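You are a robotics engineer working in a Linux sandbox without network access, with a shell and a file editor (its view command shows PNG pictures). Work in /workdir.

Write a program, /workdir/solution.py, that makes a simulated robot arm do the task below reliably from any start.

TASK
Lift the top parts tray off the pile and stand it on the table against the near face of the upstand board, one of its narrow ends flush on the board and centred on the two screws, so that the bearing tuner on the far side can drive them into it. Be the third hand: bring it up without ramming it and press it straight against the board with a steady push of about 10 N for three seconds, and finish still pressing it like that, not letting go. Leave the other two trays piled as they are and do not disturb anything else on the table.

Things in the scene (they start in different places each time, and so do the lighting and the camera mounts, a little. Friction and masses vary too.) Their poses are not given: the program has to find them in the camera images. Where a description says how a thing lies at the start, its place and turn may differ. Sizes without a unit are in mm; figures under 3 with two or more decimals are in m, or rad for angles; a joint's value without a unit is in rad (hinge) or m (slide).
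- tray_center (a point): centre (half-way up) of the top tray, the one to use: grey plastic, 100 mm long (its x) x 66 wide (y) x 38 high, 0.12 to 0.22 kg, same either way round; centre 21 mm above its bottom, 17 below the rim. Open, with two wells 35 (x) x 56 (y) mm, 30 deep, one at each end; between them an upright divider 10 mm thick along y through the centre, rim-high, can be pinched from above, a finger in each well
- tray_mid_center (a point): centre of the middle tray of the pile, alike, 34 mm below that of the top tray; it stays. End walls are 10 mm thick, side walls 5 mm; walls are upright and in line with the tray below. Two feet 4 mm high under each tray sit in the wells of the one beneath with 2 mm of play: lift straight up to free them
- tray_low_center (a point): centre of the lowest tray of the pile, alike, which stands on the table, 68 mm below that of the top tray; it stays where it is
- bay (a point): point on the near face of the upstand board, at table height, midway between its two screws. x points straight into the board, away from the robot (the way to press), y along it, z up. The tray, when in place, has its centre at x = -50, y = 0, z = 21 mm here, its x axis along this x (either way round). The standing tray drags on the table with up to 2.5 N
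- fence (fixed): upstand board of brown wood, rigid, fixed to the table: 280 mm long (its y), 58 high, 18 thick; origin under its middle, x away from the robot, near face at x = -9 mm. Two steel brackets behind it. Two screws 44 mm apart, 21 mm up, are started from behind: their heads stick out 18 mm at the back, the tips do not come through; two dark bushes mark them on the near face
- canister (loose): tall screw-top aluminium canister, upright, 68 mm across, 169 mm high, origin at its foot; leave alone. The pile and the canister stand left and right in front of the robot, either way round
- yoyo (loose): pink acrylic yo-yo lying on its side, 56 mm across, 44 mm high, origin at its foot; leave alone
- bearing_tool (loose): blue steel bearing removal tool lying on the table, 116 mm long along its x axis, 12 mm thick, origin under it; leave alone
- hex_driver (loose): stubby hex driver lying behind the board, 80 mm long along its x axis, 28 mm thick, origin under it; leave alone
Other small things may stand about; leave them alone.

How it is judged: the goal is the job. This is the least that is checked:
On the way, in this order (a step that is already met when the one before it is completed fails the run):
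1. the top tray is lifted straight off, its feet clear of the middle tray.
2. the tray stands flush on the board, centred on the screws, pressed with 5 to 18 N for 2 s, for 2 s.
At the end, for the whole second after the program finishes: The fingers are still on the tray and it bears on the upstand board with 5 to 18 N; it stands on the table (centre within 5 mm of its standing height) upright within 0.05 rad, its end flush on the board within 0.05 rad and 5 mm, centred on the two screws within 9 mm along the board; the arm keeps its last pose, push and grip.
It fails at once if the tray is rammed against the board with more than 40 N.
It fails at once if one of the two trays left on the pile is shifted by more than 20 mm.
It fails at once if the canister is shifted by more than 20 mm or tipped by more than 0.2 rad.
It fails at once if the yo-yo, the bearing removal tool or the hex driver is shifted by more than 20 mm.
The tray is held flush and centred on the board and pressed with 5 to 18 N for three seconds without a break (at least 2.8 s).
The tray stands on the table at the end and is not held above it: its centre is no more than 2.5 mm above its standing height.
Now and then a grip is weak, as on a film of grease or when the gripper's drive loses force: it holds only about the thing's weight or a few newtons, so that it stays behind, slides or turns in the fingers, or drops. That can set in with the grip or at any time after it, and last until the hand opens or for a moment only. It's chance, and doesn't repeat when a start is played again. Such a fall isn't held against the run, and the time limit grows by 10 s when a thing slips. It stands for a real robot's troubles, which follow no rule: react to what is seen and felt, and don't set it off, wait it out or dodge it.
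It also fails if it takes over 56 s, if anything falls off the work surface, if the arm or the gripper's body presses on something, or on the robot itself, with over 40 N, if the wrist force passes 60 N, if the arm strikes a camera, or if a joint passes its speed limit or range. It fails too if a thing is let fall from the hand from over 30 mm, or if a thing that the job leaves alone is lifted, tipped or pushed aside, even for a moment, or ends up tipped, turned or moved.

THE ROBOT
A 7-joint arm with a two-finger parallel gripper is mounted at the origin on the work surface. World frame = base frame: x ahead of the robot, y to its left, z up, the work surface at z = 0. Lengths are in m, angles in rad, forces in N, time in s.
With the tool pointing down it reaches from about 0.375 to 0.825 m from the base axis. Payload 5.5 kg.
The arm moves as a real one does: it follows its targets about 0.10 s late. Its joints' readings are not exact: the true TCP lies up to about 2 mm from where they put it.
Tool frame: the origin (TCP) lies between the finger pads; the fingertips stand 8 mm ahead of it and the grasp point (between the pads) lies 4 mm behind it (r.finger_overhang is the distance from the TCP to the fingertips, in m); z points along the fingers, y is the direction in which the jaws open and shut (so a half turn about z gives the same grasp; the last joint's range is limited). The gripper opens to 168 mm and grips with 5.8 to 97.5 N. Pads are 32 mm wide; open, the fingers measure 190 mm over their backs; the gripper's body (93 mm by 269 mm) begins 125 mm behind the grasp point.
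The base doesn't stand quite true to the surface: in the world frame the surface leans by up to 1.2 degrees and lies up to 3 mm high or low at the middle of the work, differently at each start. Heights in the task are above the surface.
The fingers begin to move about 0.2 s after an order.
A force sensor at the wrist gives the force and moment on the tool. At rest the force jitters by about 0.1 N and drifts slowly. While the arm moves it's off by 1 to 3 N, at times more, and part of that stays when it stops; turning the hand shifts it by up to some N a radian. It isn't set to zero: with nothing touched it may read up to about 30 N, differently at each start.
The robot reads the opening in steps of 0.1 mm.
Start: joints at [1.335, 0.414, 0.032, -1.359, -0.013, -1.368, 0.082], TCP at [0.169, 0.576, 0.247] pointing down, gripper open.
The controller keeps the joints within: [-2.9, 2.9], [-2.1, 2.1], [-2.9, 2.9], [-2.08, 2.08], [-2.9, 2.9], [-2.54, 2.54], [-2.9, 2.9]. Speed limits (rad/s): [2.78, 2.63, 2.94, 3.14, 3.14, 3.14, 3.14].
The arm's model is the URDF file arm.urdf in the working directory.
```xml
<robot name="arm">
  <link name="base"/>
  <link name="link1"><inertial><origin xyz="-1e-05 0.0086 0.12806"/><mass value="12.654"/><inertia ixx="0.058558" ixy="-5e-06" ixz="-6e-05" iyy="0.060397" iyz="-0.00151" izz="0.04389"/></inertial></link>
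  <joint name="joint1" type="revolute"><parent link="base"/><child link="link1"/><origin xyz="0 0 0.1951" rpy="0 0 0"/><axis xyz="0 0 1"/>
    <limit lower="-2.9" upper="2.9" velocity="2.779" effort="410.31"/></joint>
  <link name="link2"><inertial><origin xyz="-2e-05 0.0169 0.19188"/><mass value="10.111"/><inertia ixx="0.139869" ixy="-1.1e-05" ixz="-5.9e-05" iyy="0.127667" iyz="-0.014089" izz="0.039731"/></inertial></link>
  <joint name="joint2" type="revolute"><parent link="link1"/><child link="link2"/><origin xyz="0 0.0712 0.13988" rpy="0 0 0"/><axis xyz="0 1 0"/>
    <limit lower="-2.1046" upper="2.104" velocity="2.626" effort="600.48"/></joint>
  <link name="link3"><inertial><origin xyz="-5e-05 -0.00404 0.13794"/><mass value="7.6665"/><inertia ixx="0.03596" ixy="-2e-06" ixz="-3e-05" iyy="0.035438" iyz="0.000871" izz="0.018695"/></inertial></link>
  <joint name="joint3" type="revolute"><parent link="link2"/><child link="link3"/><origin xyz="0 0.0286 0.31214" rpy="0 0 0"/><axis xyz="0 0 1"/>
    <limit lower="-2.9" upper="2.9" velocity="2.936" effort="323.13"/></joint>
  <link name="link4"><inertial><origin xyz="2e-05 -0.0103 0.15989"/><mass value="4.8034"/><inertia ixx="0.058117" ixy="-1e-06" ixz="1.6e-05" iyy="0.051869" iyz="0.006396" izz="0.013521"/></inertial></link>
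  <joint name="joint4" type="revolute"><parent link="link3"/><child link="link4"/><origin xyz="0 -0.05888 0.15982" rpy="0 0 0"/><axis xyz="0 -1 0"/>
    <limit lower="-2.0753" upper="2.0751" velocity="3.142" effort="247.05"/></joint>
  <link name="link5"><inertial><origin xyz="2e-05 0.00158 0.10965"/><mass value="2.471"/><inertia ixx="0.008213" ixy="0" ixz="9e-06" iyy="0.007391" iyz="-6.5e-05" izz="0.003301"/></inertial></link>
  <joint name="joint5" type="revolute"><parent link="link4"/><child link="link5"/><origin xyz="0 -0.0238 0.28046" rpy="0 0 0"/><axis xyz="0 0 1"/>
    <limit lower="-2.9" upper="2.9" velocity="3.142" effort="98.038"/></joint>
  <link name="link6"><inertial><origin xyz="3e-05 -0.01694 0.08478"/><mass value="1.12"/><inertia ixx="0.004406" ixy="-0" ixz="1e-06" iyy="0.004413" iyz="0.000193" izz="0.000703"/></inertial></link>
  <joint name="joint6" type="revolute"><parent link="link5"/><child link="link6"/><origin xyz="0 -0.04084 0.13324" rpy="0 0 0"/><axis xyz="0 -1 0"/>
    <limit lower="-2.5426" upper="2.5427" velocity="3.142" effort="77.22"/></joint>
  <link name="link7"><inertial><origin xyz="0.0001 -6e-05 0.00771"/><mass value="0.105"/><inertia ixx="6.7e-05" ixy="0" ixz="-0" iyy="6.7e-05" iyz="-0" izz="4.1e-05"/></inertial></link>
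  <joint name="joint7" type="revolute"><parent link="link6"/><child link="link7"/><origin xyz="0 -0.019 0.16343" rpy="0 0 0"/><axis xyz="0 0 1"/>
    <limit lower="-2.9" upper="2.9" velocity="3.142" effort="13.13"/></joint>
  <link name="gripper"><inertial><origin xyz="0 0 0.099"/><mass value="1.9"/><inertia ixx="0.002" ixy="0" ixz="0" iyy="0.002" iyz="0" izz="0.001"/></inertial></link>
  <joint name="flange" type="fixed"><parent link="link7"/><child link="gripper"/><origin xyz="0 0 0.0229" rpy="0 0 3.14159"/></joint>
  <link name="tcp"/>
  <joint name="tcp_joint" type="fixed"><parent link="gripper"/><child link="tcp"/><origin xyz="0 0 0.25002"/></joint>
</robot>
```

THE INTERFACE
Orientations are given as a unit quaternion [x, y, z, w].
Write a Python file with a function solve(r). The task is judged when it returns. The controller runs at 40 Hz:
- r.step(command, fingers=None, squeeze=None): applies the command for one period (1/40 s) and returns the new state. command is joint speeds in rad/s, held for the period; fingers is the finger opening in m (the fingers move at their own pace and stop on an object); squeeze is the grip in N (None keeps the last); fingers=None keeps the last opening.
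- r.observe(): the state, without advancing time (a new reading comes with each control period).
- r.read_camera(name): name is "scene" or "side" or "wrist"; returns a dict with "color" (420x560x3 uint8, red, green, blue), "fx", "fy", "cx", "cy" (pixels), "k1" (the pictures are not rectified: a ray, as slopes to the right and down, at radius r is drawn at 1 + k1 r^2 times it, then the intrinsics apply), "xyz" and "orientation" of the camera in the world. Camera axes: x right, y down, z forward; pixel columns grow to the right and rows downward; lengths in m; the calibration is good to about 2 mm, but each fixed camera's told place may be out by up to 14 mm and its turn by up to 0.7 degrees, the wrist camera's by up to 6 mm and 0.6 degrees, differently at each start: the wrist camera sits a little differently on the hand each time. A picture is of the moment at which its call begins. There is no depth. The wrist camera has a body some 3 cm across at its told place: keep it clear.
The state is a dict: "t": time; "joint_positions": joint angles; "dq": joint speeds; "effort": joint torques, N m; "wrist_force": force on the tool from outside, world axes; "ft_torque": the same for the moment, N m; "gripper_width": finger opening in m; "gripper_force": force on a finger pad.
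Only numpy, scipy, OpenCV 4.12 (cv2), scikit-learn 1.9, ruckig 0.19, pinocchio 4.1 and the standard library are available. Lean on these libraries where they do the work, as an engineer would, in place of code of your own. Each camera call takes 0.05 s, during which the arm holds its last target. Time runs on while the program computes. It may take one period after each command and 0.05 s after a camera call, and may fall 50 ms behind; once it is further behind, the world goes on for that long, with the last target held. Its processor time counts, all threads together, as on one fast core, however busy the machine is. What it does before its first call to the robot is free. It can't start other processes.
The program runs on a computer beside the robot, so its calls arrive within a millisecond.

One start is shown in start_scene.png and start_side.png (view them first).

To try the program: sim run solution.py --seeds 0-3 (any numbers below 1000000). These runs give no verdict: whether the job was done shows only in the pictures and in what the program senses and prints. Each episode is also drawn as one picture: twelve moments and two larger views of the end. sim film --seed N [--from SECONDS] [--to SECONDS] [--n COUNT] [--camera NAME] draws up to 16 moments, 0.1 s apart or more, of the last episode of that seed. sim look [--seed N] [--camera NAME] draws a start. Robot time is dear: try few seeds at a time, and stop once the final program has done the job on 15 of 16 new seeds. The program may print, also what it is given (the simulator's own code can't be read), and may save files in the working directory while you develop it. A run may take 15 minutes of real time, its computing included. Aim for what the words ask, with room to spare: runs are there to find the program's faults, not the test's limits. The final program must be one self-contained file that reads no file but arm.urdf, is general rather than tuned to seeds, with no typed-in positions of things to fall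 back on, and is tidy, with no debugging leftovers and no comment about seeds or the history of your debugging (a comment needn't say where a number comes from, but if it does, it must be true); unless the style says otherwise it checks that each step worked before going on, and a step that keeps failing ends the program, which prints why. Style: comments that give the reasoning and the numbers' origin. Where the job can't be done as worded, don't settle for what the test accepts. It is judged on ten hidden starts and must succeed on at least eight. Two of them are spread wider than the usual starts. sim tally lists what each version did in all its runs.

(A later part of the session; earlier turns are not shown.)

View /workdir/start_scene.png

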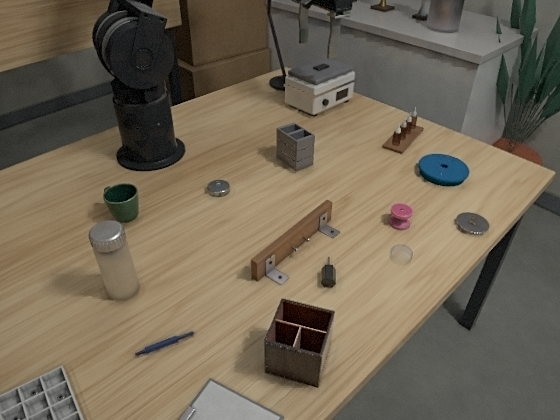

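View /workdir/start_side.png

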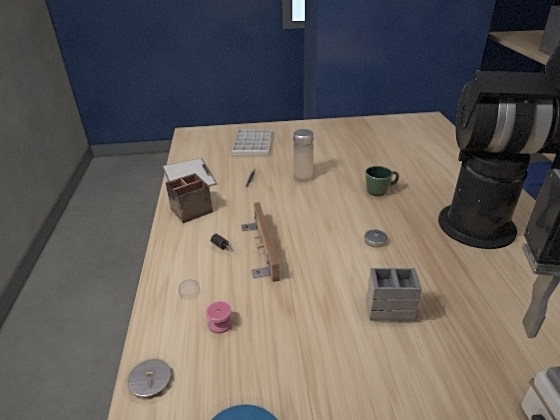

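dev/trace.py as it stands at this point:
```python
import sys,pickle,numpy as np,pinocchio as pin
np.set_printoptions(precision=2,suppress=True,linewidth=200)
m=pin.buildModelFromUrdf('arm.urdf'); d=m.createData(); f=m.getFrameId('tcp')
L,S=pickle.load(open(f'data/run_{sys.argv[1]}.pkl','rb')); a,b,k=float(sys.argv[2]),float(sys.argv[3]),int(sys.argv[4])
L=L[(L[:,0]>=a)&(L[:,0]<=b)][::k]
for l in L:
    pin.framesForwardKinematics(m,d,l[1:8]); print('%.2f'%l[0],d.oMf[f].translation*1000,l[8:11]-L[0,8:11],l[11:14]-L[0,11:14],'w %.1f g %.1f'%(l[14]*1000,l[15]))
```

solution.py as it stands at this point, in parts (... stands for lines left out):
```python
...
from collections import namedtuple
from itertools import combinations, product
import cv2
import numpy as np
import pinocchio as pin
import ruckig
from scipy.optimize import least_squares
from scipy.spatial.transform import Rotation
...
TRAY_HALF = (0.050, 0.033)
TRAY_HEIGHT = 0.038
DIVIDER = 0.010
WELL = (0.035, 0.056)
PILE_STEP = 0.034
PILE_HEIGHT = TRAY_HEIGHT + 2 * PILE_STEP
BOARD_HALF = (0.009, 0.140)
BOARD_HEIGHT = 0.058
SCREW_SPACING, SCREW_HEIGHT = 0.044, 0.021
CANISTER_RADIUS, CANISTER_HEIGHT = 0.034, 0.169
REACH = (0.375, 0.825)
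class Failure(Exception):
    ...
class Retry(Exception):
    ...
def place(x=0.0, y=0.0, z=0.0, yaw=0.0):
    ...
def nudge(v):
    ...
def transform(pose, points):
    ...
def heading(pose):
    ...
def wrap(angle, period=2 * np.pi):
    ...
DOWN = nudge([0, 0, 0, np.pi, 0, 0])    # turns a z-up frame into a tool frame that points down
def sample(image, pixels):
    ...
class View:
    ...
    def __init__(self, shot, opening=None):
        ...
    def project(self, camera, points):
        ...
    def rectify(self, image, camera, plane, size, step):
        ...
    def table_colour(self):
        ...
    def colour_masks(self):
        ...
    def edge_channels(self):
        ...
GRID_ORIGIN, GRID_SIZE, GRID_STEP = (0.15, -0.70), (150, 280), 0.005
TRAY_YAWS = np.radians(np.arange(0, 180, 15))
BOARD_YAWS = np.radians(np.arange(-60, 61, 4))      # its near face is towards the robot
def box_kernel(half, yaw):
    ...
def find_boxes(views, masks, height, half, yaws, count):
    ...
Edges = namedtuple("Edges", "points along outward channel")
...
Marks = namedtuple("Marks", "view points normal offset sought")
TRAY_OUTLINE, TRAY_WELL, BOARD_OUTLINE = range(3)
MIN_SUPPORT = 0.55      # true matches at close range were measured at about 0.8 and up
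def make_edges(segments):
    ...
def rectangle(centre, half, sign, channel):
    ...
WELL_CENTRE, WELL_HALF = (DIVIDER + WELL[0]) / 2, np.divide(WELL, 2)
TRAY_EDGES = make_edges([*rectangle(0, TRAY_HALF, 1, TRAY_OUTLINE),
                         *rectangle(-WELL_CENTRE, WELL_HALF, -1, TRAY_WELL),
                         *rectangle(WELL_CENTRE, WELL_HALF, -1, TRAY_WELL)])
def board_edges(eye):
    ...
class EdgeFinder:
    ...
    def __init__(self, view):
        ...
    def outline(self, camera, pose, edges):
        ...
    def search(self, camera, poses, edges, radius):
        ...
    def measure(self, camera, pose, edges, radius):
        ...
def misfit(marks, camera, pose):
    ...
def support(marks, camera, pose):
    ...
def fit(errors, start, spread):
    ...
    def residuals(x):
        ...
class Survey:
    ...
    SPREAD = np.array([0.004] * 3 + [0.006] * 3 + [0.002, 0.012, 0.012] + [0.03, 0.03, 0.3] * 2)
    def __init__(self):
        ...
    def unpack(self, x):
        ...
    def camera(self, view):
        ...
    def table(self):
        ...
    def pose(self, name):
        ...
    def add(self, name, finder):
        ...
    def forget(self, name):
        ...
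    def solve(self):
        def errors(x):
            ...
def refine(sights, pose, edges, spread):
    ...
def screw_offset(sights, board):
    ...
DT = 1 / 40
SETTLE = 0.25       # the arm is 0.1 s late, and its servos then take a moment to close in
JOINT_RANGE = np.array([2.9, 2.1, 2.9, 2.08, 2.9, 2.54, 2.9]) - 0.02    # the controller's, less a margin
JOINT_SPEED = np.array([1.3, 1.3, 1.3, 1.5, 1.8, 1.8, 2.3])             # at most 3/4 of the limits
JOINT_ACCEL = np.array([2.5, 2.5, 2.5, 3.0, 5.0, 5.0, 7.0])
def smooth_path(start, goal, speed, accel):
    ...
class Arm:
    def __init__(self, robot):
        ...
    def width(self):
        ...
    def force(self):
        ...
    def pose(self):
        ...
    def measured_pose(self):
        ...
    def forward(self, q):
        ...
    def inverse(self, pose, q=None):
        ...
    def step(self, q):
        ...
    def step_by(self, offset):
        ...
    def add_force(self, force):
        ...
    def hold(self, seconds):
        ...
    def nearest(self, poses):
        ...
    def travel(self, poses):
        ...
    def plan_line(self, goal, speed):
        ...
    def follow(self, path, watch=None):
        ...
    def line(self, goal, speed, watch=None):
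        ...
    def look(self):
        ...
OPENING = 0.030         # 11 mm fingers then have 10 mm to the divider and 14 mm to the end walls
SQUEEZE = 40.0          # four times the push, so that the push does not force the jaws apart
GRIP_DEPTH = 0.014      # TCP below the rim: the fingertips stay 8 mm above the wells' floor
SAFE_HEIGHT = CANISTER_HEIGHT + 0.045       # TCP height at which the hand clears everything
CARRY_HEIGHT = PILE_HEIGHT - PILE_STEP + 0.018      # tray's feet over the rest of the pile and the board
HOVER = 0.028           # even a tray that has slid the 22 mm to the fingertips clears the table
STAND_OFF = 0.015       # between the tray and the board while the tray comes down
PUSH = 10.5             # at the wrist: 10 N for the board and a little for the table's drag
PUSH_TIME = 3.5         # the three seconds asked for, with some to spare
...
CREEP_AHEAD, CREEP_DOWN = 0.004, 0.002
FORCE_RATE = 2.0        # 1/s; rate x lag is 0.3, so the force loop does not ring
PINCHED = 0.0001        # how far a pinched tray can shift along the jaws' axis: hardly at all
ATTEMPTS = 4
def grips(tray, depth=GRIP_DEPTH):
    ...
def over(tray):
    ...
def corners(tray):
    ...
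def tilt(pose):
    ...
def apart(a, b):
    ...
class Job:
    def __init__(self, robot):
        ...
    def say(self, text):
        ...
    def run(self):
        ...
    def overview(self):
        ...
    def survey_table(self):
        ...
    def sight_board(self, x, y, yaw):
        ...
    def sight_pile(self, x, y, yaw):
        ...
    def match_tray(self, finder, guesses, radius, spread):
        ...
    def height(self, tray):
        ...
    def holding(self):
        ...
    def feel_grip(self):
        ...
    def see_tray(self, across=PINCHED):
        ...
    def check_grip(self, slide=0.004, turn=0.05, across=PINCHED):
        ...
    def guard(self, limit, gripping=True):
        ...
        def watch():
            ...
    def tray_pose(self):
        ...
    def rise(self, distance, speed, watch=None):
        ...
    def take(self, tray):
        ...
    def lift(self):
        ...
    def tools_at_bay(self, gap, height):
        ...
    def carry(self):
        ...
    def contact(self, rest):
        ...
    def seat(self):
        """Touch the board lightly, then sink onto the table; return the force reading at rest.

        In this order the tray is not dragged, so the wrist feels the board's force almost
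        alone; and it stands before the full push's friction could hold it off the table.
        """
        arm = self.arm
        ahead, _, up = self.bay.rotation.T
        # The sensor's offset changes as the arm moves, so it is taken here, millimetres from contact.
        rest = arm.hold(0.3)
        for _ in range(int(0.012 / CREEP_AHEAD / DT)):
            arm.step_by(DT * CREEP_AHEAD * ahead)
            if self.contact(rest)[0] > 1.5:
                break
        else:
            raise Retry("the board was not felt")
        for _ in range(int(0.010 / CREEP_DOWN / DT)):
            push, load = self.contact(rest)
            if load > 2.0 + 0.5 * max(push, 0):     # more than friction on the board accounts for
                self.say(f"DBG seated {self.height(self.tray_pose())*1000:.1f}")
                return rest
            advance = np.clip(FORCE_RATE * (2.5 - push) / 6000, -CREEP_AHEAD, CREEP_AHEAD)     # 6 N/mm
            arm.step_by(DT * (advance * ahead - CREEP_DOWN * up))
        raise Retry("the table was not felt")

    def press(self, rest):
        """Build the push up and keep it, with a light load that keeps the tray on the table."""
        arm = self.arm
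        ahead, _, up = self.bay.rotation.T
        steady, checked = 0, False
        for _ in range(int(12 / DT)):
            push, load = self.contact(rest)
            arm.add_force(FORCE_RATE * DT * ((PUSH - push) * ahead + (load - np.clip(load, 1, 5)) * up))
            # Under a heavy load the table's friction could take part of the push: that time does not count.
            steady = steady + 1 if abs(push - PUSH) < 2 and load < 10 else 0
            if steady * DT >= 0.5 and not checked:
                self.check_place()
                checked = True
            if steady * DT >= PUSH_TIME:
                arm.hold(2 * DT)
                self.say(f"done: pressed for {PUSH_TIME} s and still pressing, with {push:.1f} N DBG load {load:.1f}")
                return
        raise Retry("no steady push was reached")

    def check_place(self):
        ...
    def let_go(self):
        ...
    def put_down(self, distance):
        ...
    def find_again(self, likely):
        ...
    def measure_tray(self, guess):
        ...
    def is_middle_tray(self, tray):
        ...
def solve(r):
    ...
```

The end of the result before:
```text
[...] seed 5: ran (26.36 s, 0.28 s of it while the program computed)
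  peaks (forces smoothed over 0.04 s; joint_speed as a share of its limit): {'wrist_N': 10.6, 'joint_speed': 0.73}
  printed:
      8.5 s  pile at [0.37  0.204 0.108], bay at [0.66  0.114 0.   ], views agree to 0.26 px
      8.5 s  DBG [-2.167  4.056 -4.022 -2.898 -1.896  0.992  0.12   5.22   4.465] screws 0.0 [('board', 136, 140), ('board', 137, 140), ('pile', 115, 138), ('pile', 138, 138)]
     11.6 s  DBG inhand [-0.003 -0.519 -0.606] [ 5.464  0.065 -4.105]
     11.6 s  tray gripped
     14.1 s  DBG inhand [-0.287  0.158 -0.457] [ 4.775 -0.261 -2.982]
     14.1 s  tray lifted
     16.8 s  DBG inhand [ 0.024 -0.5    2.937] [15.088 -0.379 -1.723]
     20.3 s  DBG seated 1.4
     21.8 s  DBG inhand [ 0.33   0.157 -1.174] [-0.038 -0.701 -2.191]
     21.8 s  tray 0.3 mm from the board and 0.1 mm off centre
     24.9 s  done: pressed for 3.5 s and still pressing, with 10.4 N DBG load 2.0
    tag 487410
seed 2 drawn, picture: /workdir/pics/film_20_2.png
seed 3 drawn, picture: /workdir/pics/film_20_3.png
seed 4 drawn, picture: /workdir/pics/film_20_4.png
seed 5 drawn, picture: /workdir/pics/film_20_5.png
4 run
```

```bash
cd /workdir; python3 dev/trace.py 749084 18 29 5; python3 dev/trace.py 247111 20 26 5
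```

```text
18.00 [620.6  -17.06  30.74] [0. 0. 0.] [0. 0. 0.] w 9.9 g 40.0
18.12 [621.23 -17.77  30.29] [ 0.5  -0.3   0.98] [-0.01 -0.01 -0.01] w 9.9 g 40.0
18.25 [621.37 -17.98  30.33] [-0.12 -0.59  0.55] [-0.    0.02 -0.01] w 9.9 g 40.0
18.38 [621.39 -18.02  30.31] [ 0.04 -0.62  0.58] [-0.01  0.01 -0.  ] w 9.9 g 40.0
18.50 [621.42 -18.04  30.35] [-0.15 -0.59  0.59] [-0.    0.01 -0.01] w 9.9 g 40.0
18.62 [621.44 -18.09  30.35] [ 0.1  -0.61  0.45] [-0.01  0.01 -0.01] w 9.9 g 40.0
18.75 [621.58 -18.06  30.42] [-0.29 -0.61  0.75] [ 0.    0.03 -0.01] w 9.9 g 40.0
18.88 [622.61 -18.13  30.93] [-0.24 -0.62  1.03] [ 0.01  0.02 -0.01] w 9.9 g 40.0
19.00 [623.64 -18.24  31.24] [-0.19 -0.25  1.07] [ 0.    0.01 -0.  ] w 9.9 g 40.0
19.12 [623.69 -18.33  30.61] [-1.8  -0.06  0.6 ] [ 0.08  0.43 -0.05] w 9.9 g 40.0
19.25 [623.69 -18.34  30.22] [-0.9   0.02  0.62] [ 0.03  0.2  -0.03] w 9.9 g 40.0
19.38 [623.67 -18.32  30.02] [-0.09 -0.15  0.6 ] [ 0.    0.03 -0.01] w 9.9 g 40.0
19.50 [623.6  -18.39  29.82] [-0.13 -0.21  0.64] [ 0.01  0.02 -0.01] w 9.9 g 40.0
19.62 [623.44 -18.41  29.48] [0.15 0.07 0.8 ] [ 0.01  0.02 -0.  ] w 9.9 g 40.0
19.75 [623.35 -18.41  29.2 ] [-0.22  0.15  0.59] [ 0.01  0.02 -0.01] w 9.9 g 40.0
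19.88 [623.3  -18.46  28.97] [-0.23  0.06  0.48] [ 0.01  0.03 -0.  ] w 9.9 g 40.0
20.00 [623.21 -18.49  28.7 ] [-0.27  0.18  0.65] [ 0.01  0.02 -0.  ] w 9.9 g 40.0
20.12 [623.14 -18.52  28.48] [-0.34  0.16  0.31] [ 0.01  0.02 -0.  ] w 9.9 g 40.0
20.25 [623.06 -18.55  28.2 ] [-0.33  0.04  0.79] [ 0.01  0.02 -0.  ] w 9.9 g 40.0
20.38 [622.99 -18.54  27.95] [-0.04 -0.24  0.44] [ 0.01  0.01 -0.01] w 9.9 g 40.0
20.50 [622.92 -18.59  27.71] [-0.04 -0.17  0.93] [ 0.02  0.   -0.01] w 9.9 g 40.0
20.62 [623.46 -18.58  27.45] [ 0.05 -0.2   0.68] [ 0.01  0.01 -0.  ] w 9.9 g 40.0
20.75 [623.6  -18.59  27.17] [-1.06  0.1   0.79] [ 0.05  0.23 -0.03] w 9.9 g 40.0
20.88 [623.61 -18.61  26.89] [-2.02  0.21  1.3 ] [ 0.09  0.49 -0.07] w 9.9 g 40.0
21.00 [623.64 -18.59  26.67] [-3.67  0.51  1.5 ] [ 0.16  0.85 -0.11] w 9.9 g 40.0
21.12 [623.64 -18.6   26.5 ] [-6.06  1.12  2.43] [ 0.27  1.38 -0.17] w 9.9 g 40.0
21.25 [623.69 -18.59  26.49] [-7.7   1.5   4.46] [ 0.4   1.82 -0.2 ] w 9.9 g 40.0
21.38 [623.67 -18.57  26.45] [-9.58  2.08  4.96] [ 0.54  2.28 -0.24] w 9.9 g 40.0
21.50 [623.7  -18.57  26.46] [-11.35   2.74   5.71] [ 0.72  2.8  -0.29] w 9.9 g 40.0
21.62 [623.7  -18.6   26.39] [-12.54   2.58  12.99] [ 0.76  3.13 -0.29] w 9.9 g 40.0
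21.75 [623.7  -18.62  26.37] [-13.45   2.2   20.63] [ 0.72  3.33 -0.29] w 9.9 g 40.0
21.88 [623.68 -18.61  26.36] [-13.22   2.02  20.43] [ 0.7   3.33 -0.29] w 9.9 g 40.0
22.00 [623.7  -18.59  26.37] [-13.16   2.    20.64] [ 0.71  3.32 -0.28] w 9.9 g 40.0
22.12 [623.69 -18.59  26.37] [-13.08   1.96  20.31] [ 0.71  3.32 -0.28] w 9.9 g 40.0
22.25 [623.7  -18.62  26.37] [-13.19   2.27  20.61] [ 0.7   3.32 -0.28] w 9.9 g 40.0
22.38 [623.71 -18.59  26.37] [-13.37   1.88  20.79] [ 0.71  3.32 -0.28] w 9.9 g 40.0
22.50 [623.69 -18.62  26.38] [-13.14   2.23  20.57] [ 0.71  3.32 -0.29] w 9.9 g 40.0
22.62 [623.68 -18.64  26.36] [-13.31   2.17  20.61] [ 0.71  3.32 -0.29] w 9.9 g 40.0
22.75 [623.68 -18.64  26.36] [-13.31   2.11  20.39] [ 0.71  3.32 -0.29] w 9.9 g 40.0
22.88 [623.68 -18.61  26.36] [-13.22   2.01  20.34] [ 0.71  3.32 -0.28] w 9.9 g 40.0
23.00 [623.7  -18.61  26.36] [-13.15   2.22  20.34] [ 0.71  3.32 -0.29] w 9.9 g 40.0
23.12 [623.69 -18.64  26.35] [-13.09   2.13  20.36] [ 0.7   3.32 -0.29] w 9.9 g 40.0
23.25 [623.68 -18.62  26.37] [-13.36   2.06  20.53] [ 0.71  3.32 -0.29] w 9.9 g 40.0
23.38 [623.67 -18.62  26.36] [-13.38   2.04  20.63] [ 0.7   3.32 -0.29] w 9.9 g 40.0
23.50 [623.68 -18.63  26.36] [-13.4    2.32  20.56] [ 0.7   3.33 -0.28] w 9.9 g 40.0
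23.62 [623.69 -18.59  26.37] [-13.32   2.    20.75] [ 0.7   3.32 -0.28] w 9.9 g 40.0
23.75 [623.7  -18.62  26.37] [-13.26   2.09  20.38] [ 0.7   3.32 -0.28] w 9.9 g 40.0
23.88 [623.67 -18.62  26.34] [-13.25   2.01  20.59] [ 0.71  3.33 -0.29] w 9.9 g 40.0
24.00 [623.69 -18.61  26.37] [-13.2    1.97  20.53] [ 0.7   3.33 -0.29] w 9.9 g 40.0
24.12 [623.69 -18.63  26.37] [-12.98   3.47  19.72] [ 1.04  3.26 -0.29] w 9.9 g 40.0
24.25 [623.71 -18.62  26.38] [-12.68   5.06  18.74] [ 1.6   3.18 -0.28] w 9.9 g 40.0
24.38 [623.68 -18.63  26.38] [-12.03   4.6   11.34] [ 1.45  2.95 -0.29] w 9.9 g 40.0
24.50 [623.7  -18.63  26.39] [-11.99   4.88  11.31] [ 1.45  2.95 -0.28] w 9.9 g 40.0
24.62 [623.7  -18.65  26.39] [-11.94   4.88  11.36] [ 1.45  2.95 -0.29] w 9.9 g 40.0
24.75 [623.67 -18.63  26.36] [-12.02   4.71  11.16] [ 1.45  2.96 -0.29] w 9.9 g 40.0
24.88 [623.69 -18.62  26.38] [-12.08   4.7   11.18] [ 1.46  2.95 -0.29] w 9.9 g 40.0
25.00 [623.68 -18.68  26.38] [-12.16   4.99  11.49] [ 1.46  2.95 -0.29] w 9.9 g 40.0
25.12 [623.69 -18.66  26.39] [-11.86   4.62  11.32] [ 1.45  2.95 -0.29] w 9.9 g 40.0
25.25 [623.69 -18.6   26.38] [-12.28   4.59  11.  ] [ 1.45  2.95 -0.29] w 9.9 g 40.0
25.38 [623.73 -18.63  26.41] [-11.42   4.46   5.63] [ 1.39  2.8  -0.32] w 9.9 g 40.0
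25.50 [623.7  -18.63  26.42] [-11.24   4.48   5.03] [ 1.39  2.79 -0.32] w 9.9 g 40.0
25.62 [623.7  -18.62  26.41] [-11.14   4.57   5.46] [ 1.39  2.79 -0.32] w 9.9 g 40.0
25.75 [623.71 -18.62  26.43] [-11.35   4.42   5.19] [ 1.39  2.79 -0.32] w 9.9 g 40.0
25.93 [623.71 -18.63  26.42] [-11.18   4.48   5.4 ] [ 1.39  2.8  -0.32] w 9.9 g 40.0
26.05 [623.71 -18.64  26.43] [-11.56   4.65   5.23] [ 1.39  2.79 -0.32] w 9.9 g 40.0
26.18 [623.69 -18.62  26.42] [-11.38   4.41   5.34] [ 1.4   2.79 -0.32] w 9.9 g 40.0
26.30 [623.71 -18.63  26.41] [-11.07   4.88   5.36] [ 1.39  2.79 -0.32] w 9.9 g 40.0
26.43 [623.71 -18.64  26.41] [-11.24   4.57   5.1 ] [ 1.39  2.79 -0.32] w 9.9 g 40.0
26.55 [623.69 -18.64  26.42] [-9.98  4.11  4.63] [ 1.25  2.4  -0.29] w 9.9 g 40.0
26.68 [623.69 -18.64  26.41] [-9.66  4.09  4.55] [ 1.26  2.4  -0.29] w 9.9 g 40.0
26.80 [623.71 -18.64  26.44] [-9.88  4.12  4.67] [ 1.25  2.4  -0.29] w 9.9 g 40.0
26.93 [623.7  -18.64  26.44] [-9.87  4.12  4.66] [ 1.25  2.4  -0.29] w 9.9 g 40.0
27.05 [623.7  -18.63  26.43] [-10.     4.03   4.64] [ 1.26  2.4  -0.29] w 9.9 g 40.0
27.18 [623.7  -18.62  26.42] [-9.93  4.29  4.6 ] [ 1.26  2.41 -0.29] w 9.9 g 40.0
27.30 [623.7  -18.63  26.43] [-9.91  4.16  4.54] [ 1.26  2.4  -0.29] w 9.9 g 40.0
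27.43 [623.68 -18.64  26.41] [-9.93  4.14  4.51] [ 1.26  2.4  -0.3 ] w 9.9 g 40.0
27.55 [623.69 -18.62  26.43] [-9.72  4.12  4.8 ] [ 1.26  2.4  -0.29] w 9.9 g 40.0
27.68 [623.7  -18.65  26.43] [-9.88  4.29  4.57] [ 1.26  2.41 -0.29] w 9.9 g 40.0
27.80 [623.7  -18.64  26.44] [-10.06   4.28   4.58] [ 1.26  2.4  -0.29] w 9.9 g 40.0
27.93 [623.69 -18.65  26.44] [-9.84  4.31  4.55] [ 1.25  2.4  -0.29] w 9.9 g 40.0
28.05 [623.71 -18.62  26.42] [-9.85  4.18  4.38] [ 1.26  2.4  -0.29] w 9.9 g 40.0
28.18 [623.72 -18.63  26.45] [-10.05   4.11   4.77] [ 1.26  2.4  -0.29] w 9.9 g 40.0
28.30 [623.7  -18.65  26.42] [-9.93  3.9   4.51] [ 1.26  2.41 -0.29] w 9.9 g 40.0
28.43 [623.68 -18.67  26.43] [-9.78  4.12  4.79] [ 1.26  2.4  -0.29] w 9.9 g 40.0
28.55 [623.69 -18.65  26.42] [-9.9   3.89  4.54] [ 1.26  2.4  -0.28] w 9.9 g 40.0
28.68 [623.69 -18.65  26.43] [-9.76  4.13  4.66] [ 1.26  2.4  -0.29] w 9.9 g 40.0
28.80 [623.7  -18.66  26.42] [-9.95  4.08  4.48] [ 1.25  2.41 -0.29] w 9.9 g 40.0
28.93 [623.7  -18.64  26.44] [-10.01   3.99   4.47] [ 1.26  2.4  -0.29] w 9.9 g 40.0
20.02 [587.14  28.5   26.05] [0. 0. 0.] [0. 0. 0.] w 9.9 g 40.0
20.14 [587.08  28.45  25.79] [0.33 0.12 0.09] [ 0.01 -0.    0.01] w 9.9 g 40.0
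20.27 [587.04  28.43  25.54] [-0.02  0.15 -0.29] [-0.   -0.    0.01] w 9.9 g 40.0
20.39 [587.    28.39  25.3 ] [-0.    0.09 -0.14] [ 0.01 -0.    0.  ] w 9.9 g 40.0
20.52 [586.92  28.34  25.04] [-0.06 -0.3  -0.04] [ 0.   -0.01  0.01] w 9.9 g 40.0
20.64 [587.52  28.38  24.79] [0.18 0.05 0.08] [ 0.01 -0.01  0.01] w 9.9 g 40.0
20.77 [587.73  28.38  24.62] [-1.34 -0.17  5.23] [0.12 0.57 0.06] w 9.9 g 40.0
20.89 [587.78  28.35  24.6 ] [-4.15  0.07  6.96] [0.25 1.24 0.09] w 9.9 g 40.0
21.02 [587.79  28.36  24.6 ] [-6.57  0.16  7.75] [0.27 1.97 0.12] w 9.9 g 40.0
21.14 [587.79  28.35  24.58] [-7.32  0.33  7.67] [0.29 2.17 0.13] w 9.9 g 40.0
21.27 [587.8   28.34  24.58] [-7.98  0.04  8.13] [0.32 2.32 0.14] w 9.9 g 40.0
21.39 [587.79  28.36  24.57] [-8.56  0.3   8.31] [0.34 2.46 0.14] w 9.9 g 40.0
21.52 [587.79  28.33  24.58] [-8.94  0.2   8.33] [0.34 2.55 0.15] w 9.9 g 40.0
21.64 [587.8   28.33  24.57] [-8.9   0.43  8.51] [0.37 2.65 0.16] w 9.9 g 40.0
21.77 [587.84  28.35  24.6 ] [-9.23  0.36  8.55] [0.38 2.7  0.16] w 9.9 g 40.0
21.89 [587.8   28.34  24.57] [-9.13  0.63  8.78] [0.39 2.7  0.16] w 9.9 g 40.0
22.07 [587.81  28.36  24.59] [-10.76   0.26   7.17] [0.36 3.12 0.16] w 9.9 g 40.0
22.19 [587.81  28.34  24.59] [-11.01   0.38   6.93] [0.36 3.13 0.16] w 9.9 g 40.0
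22.32 [587.81  28.33  24.58] [-10.84   0.46   6.97] [0.36 3.12 0.16] w 9.9 g 40.0
22.44 [587.83  28.33  24.58] [-10.87   0.     6.94] [0.36 3.12 0.16] w 9.9 g 40.0
22.57 [587.81  28.35  24.57] [-10.86   0.38   6.99] [0.36 3.13 0.16] w 9.9 g 40.0
22.69 [587.81  28.31  24.58] [-10.69   0.12   6.78] [0.36 3.12 0.16] w 9.9 g 40.0
22.82 [587.83  28.36  24.6 ] [-10.78   0.31   7.33] [0.36 3.12 0.16] w 9.9 g 40.0
22.94 [587.81  28.34  24.6 ] [-10.86   0.4    7.11] [0.36 3.12 0.16] w 9.9 g 40.0
23.07 [587.8   28.33  24.59] [-10.86   0.48   7.01] [0.36 3.12 0.17] w 9.9 g 40.0
23.19 [587.8   28.32  24.58] [-10.82   0.33   7.11] [0.36 3.12 0.16] w 9.9 g 40.0
23.32 [587.8   28.34  24.59] [-10.77   0.35   7.23] [0.36 3.12 0.16] w 9.9 g 40.0
23.44 [587.81  28.33  24.58] [-11.05   0.25   7.25] [0.36 3.12 0.17] w 9.9 g 40.0
23.57 [587.8   28.35  24.58] [-10.8    0.01   7.11] [0.36 3.12 0.16] w 9.9 g 40.0
23.69 [587.79  28.34  24.56] [-11.06   0.27   7.11] [0.37 3.12 0.16] w 9.9 g 40.0
23.82 [587.81  28.31  24.57] [-10.86   0.25   7.11] [0.36 3.12 0.16] w 9.9 g 40.0
23.94 [587.81  28.32  24.58] [-10.92   0.     7.13] [0.36 3.12 0.16] w 9.9 g 40.0
24.07 [587.8   28.35  24.58] [-10.99   0.29   6.99] [0.36 3.12 0.16] w 9.9 g 40.0
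24.19 [587.82  28.35  24.6 ] [-10.77   0.27   7.17] [0.36 3.12 0.16] w 9.9 g 40.0
24.32 [587.82  28.35  24.59] [-10.9    0.23   7.04] [0.37 3.12 0.16] w 9.9 g 40.0
24.44 [587.79  28.32  24.58] [-10.75   0.28   7.16] [0.37 3.12 0.17] w 9.9 g 40.0
24.57 [587.82  28.34  24.6 ] [-10.83   0.57   7.28] [0.37 3.12 0.17] w 9.9 g 40.0
24.69 [587.82  28.33  24.59] [-12.11   0.25   5.78] [0.32 3.49 0.19] w 9.9 g 40.0
24.82 [587.83  28.35  24.6 ] [-12.18   0.28   5.53] [0.33 3.48 0.19] w 9.9 g 40.0
24.94 [587.83  28.32  24.61] [-12.05   0.29   5.5 ] [0.32 3.5  0.18] w 9.9 g 40.0
25.07 [587.83  28.36  24.6 ] [-12.4    0.22   5.65] [0.32 3.49 0.19] w 9.9 g 40.0
```

```bash
cd /workdir; python3 - <<'E'
s=open('solution.py').read()
def rep(a,b):
    global s
    assert s.count(a)==1,(s.count(a),a); s=s.replace(a,b)
rep('''            advance = np.clip(FORCE_RATE * (2.5 - push) / 6000, -CREEP_AHEAD, CREEP_AHEAD)     # 6 N/mm
            arm.step_by(DT * (advance * ahead - CREEP_DOWN * up))
''','''            # Only ease off, never advance: against sticking joints that would wind up and then jump.
            back = CREEP_DOWN if push > 3 else 0.0
            arm.step_by(-DT * (back * ahead + CREEP_DOWN * up))
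''')
rep('''            arm.add_force(FORCE_RATE * DT * ((PUSH - push) * ahead + (load - np.clip(load, 1, 5)) * up))
''','''            # The joints stick and give way in steps of 1 to 2 N: inside these bands they are left alone.
            short = PUSH - push if abs(PUSH - push) > 0.8 else 0.0
            arm.add_force(FORCE_RATE * DT * (short * ahead + (load - np.clip(load, 1, 8)) * up))
''')
rep("abs(push - PUSH) < 2 and load < 10","abs(push - PUSH) < 2.5 and load < 11")
open('solution.py','w').write(s)
E
cat > dev/slip.py <<'E'

# dev only: emulate a slip by easing the fingers off while reporting the gripped width
import random as _rnd
_step=_Rec.step
def _slip_step(s,c,fingers=None,squeeze=None):
    t=s.r.observe()['t']
    if not hasattr(s,'t0') and s.r.observe()['gripper_width']<0.0105:
        s.t0=t; k=int(abs(s.shots[0]['xyz'][0])*1e5)%len(WHEN); s.when,s.dur=WHEN[k]; print('EMULATE',WHEN[k],'at',round(t+s.when,1))
    on=hasattr(s,'t0') and s.when-0.2<=t-s.t0<s.when-0.2+s.dur and fingers==0
    st=_step(s,c,0.0115 if on else fingers,squeeze)
    return st
_Rec.step=_slip_step
E
(cat solution.py dev/rec.py dev/slip.py; echo "WHEN=[(3.7,.4),(0.5,2.0),(3.4,.4),(4.2,.4)]") > dev/run.py; sim run dev/run.py --seeds 10-13
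```

```text
seed 10: ran (35.68 s, 0.28 s of it while the program computed)
  peaks (forces smoothed over 0.04 s; joint_speed as a share of its limit): {'wrist_N': 11.51, 'joint_speed': 0.73}
  printed:
      8.5 s  pile at [ 0.481 -0.183  0.107], bay at [ 0.644 -0.124 -0.001], views agree to 0.26 px
      8.5 s  DBG [ 2.061 -1.106 -5.043  1.617  4.392 -0.324  0.688  8.601 19.69 ] screws 0.0 [('board', 109, 127), ('board', 137, 140), ('pile', 138, 138), ('pile', 135, 138)]
    EMULATE (0.5, 2.0) at 12.0
     11.6 s  DBG match 1 q 0.89
     11.6 s  DBG inhand [ 0.062 -0.135 -2.314] [31.336 -0.022  3.04 ]
     11.6 s  tray gripped
     14.1 s  the grip is lost: the fingers are 2.4 mm apart
     16.4 s  DBG match 30 q 1.00
     17.2 s  DBG two views 0.95 tilt 0.042 h 65.6
     17.2 s  tray found again at [ 0.48  -0.182  0.106]
     20.3 s  DBG match 1 q 0.82
     20.3 s  DBG inhand [ 0.079 -0.118 -1.095] [17.853  0.097  4.276]
     20.3 s  tray gripped
     22.8 s  DBG match 1 q 0.86
     22.8 s  DBG inhand [ 0.001 -0.051  0.013] [14.912  0.037  3.867]
     22.8 s  tray lifted
     25.2 s  DBG match 1 q 0.88
     25.2 s  DBG inhand [-0.042  0.3    1.253] [21.523  0.871  4.657]
     29.7 s  DBG seated -0.5
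     31.1 s  DBG match 1 q 0.86
     31.1 s  DBG inhand [-0.001 -0.126 -0.436] [12.497  0.141  3.085]
     31.1 s  tray 0.6 mm from the board and 0.3 mm off centre
     34.2 s  done: pressed for 3.5 s and still pressing, with 10.3 N DBG load 7.6
    tag 008227
seed 11: ran (23.67 s, 0.47 s of it while the program computed)
  peaks (forces smoothed over 0.04 s; joint_speed as a share of its limit): {'wrist_N': 5.2, 'joint_speed': 0.73}
  printed:
      8.8 s  pile at [0.349 0.431 0.099], bay at [ 0.517 -0.071 -0.001], views agree to 0.24 px
      8.8 s  DBG [ -3.845  -2.909  -5.559   2.118  -4.698   0.263  -2.129 -13.14    1.356] screws 0.0 [('board', 137, 140), ('board', 136, 140), ('pile', 135, 138), ('pile', 138, 138)]
    EMULATE (3.4, 0.4) at 15.2
     11.9 s  DBG match 1 q 0.82
     11.9 s  DBG inhand [ 1.309  0.117 -0.837] [-15.771   0.011  -0.512]
     11.9 s  tray gripped
     14.4 s  DBG match 1 q 0.87
     14.4 s  DBG inhand [ 0.014 -0.12   0.075] [-19.699   0.143  -0.416]
     14.4 s  tray lifted
     15.6 s  the grip is lost: the fingers are 6.7 mm apart
     17.9 s  DBG match 30 q 0.28
     17.9 s  DBG match 120 q 0.25
     21.3 s  DBG match 30 q 1.00
     22.1 s  DBG two views 0.99 tilt 0.036 h -2.7
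     22.1 s  tray found again at [0.367 0.227 0.033]
     22.2 s  stopped: the tray is out of reach
    tag 665996
seed 12: ran (46.28 s, 0.53 s of it while the program computed)
  peaks (forces smoothed over 0.04 s; joint_speed as a share of its limit): {'wrist_N': 25.05, 'joint_speed': 0.73}
  printed:
      8.5 s  pile at [ 0.392 -0.246  0.107], bay at [ 0.595 -0.016  0.001], views agree to 0.18 px
      8.5 s  DBG [  0.318   1.29    0.754  -0.131   1.044  -0.589   0.983 -13.461 -13.529] screws 0.0005000000000000004 [('board', 139, 140), ('board', 138, 140), ('pile', 138, 138), ('pile', 138, 138)]
    EMULATE (3.4, 0.4) at 14.9
     11.6 s  DBG match 1 q 0.81
     11.6 s  DBG inhand [ 0.811  0.339 -0.135] [ 8.139  0.047 -0.005]
     11.6 s  tray gripped
     14.1 s  DBG match 1 q 0.81
     14.1 s  DBG inhand [-0.001 -0.021 -0.015] [10.759  0.046  0.655]
     14.1 s  tray lifted
     15.3 s  the grip is lost: the fingers are 6.7 mm apart
     17.6 s  DBG match 30 q 0.17
     17.6 s  DBG match 120 q 0.17
     20.9 s  DBG match 30 q 0.98
     21.8 s  DBG two views 0.96 tilt 0.035 h 0.3
     21.8 s  tray found again at [ 0.506 -0.108  0.041]
     25.1 s  DBG match 1 q 0.88
     25.1 s  DBG inhand [-0.781  0.643 -1.784] [-33.735   0.064   0.155]
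     25.1 s  tray gripped
     28.1 s  DBG match 1 q 0.85
     28.1 s  DBG inhand [-0.007 -0.106  0.12 ] [-34.53    0.442  -1.247]
     28.1 s  tray lifted
     30.4 s  DBG match 1 q 0.89
     30.4 s  DBG inhand [0.    0.08  0.294] [-25.212   0.27   -0.074]
     35.1 s  DBG seated 0.0
     41.7 s  DBG match 1 q 0.92
     41.7 s  DBG inhand [-0.    -0.029  0.367] [-15.716   0.231   1.86 ]
     41.7 s  tray -0.5 mm from the board and 0.1 mm off centre
     44.8 s  done: pressed for 3.5 s and still pressing, with 10.1 N DBG load 5.7
    tag 295775
seed 13: ran (36.15 s, 0.28 s of it while the program computed)
  peaks (forces smoothed over 0.04 s; joint_speed as a share of its limit): {'wrist_N': 12.04, 'joint_speed': 0.73}
  printed:
      8.4 s  pile at [ 0.44  -0.363  0.106], bay at [ 0.672 -0.04  -0.001], views agree to 0.21 px
      8.4 s  DBG [-3.414  0.133 -0.396 -3.973 -5.457 -1.139 -0.466  1.728  6.957] screws 0.0 [('board', 139, 140), ('board', 134, 140), ('pile', 138, 138), ('pile', 138, 138)]
    EMULATE (0.5, 2.0) at 11.8
     11.5 s  DBG match 1 q 0.85
     11.5 s  DBG inhand [ 0.066 -0.071 -0.656] [19.663 -0.164 -1.474]
     11.5 s  tray gripped
     13.9 s  the grip is lost: the fingers are 4.0 mm apart
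     16.1 s  DBG match 30 q 0.98
     17.1 s  DBG two views 0.98 tilt 0.047 h 67.5
     17.1 s  tray found again at [ 0.44  -0.363  0.107]
     20.1 s  DBG match 1 q 0.82
     20.1 s  DBG inhand [ 0.058 -0.438 -1.496] [26.771 -0.177 -0.712]
     20.1 s  tray gripped
     22.6 s  DBG match 1 q 0.80
     22.6 s  DBG inhand [-0.001 -0.026 -0.093] [24.696 -0.114 -0.63 ]
     22.6 s  tray lifted
     25.7 s  DBG match 1 q 0.88
     25.7 s  DBG inhand [-0.011  0.089  0.475] [15.154  0.159 -1.658]
     30.1 s  DBG seated -0.3
     31.6 s  DBG match 1 q 0.79
     31.6 s  DBG inhand [-0.032  0.15   0.27 ] [26.585  0.343 -0.322]
     31.6 s  tray 0.3 mm from the board and -0.3 mm off centre
     34.7 s  done: pressed for 3.5 s and still pressing, with 10.1 N DBG load 7.2
    tag 918553
seed 10 drawn, picture: /workdir/pics/film_24_10.png
seed 11 drawn, picture: /workdir/pics/film_24_11.png
seed 12 drawn, picture: /workdir/pics/film_24_12.png
seed 13 drawn, picture: /workdir/pics/film_24_13.png
4 run
```

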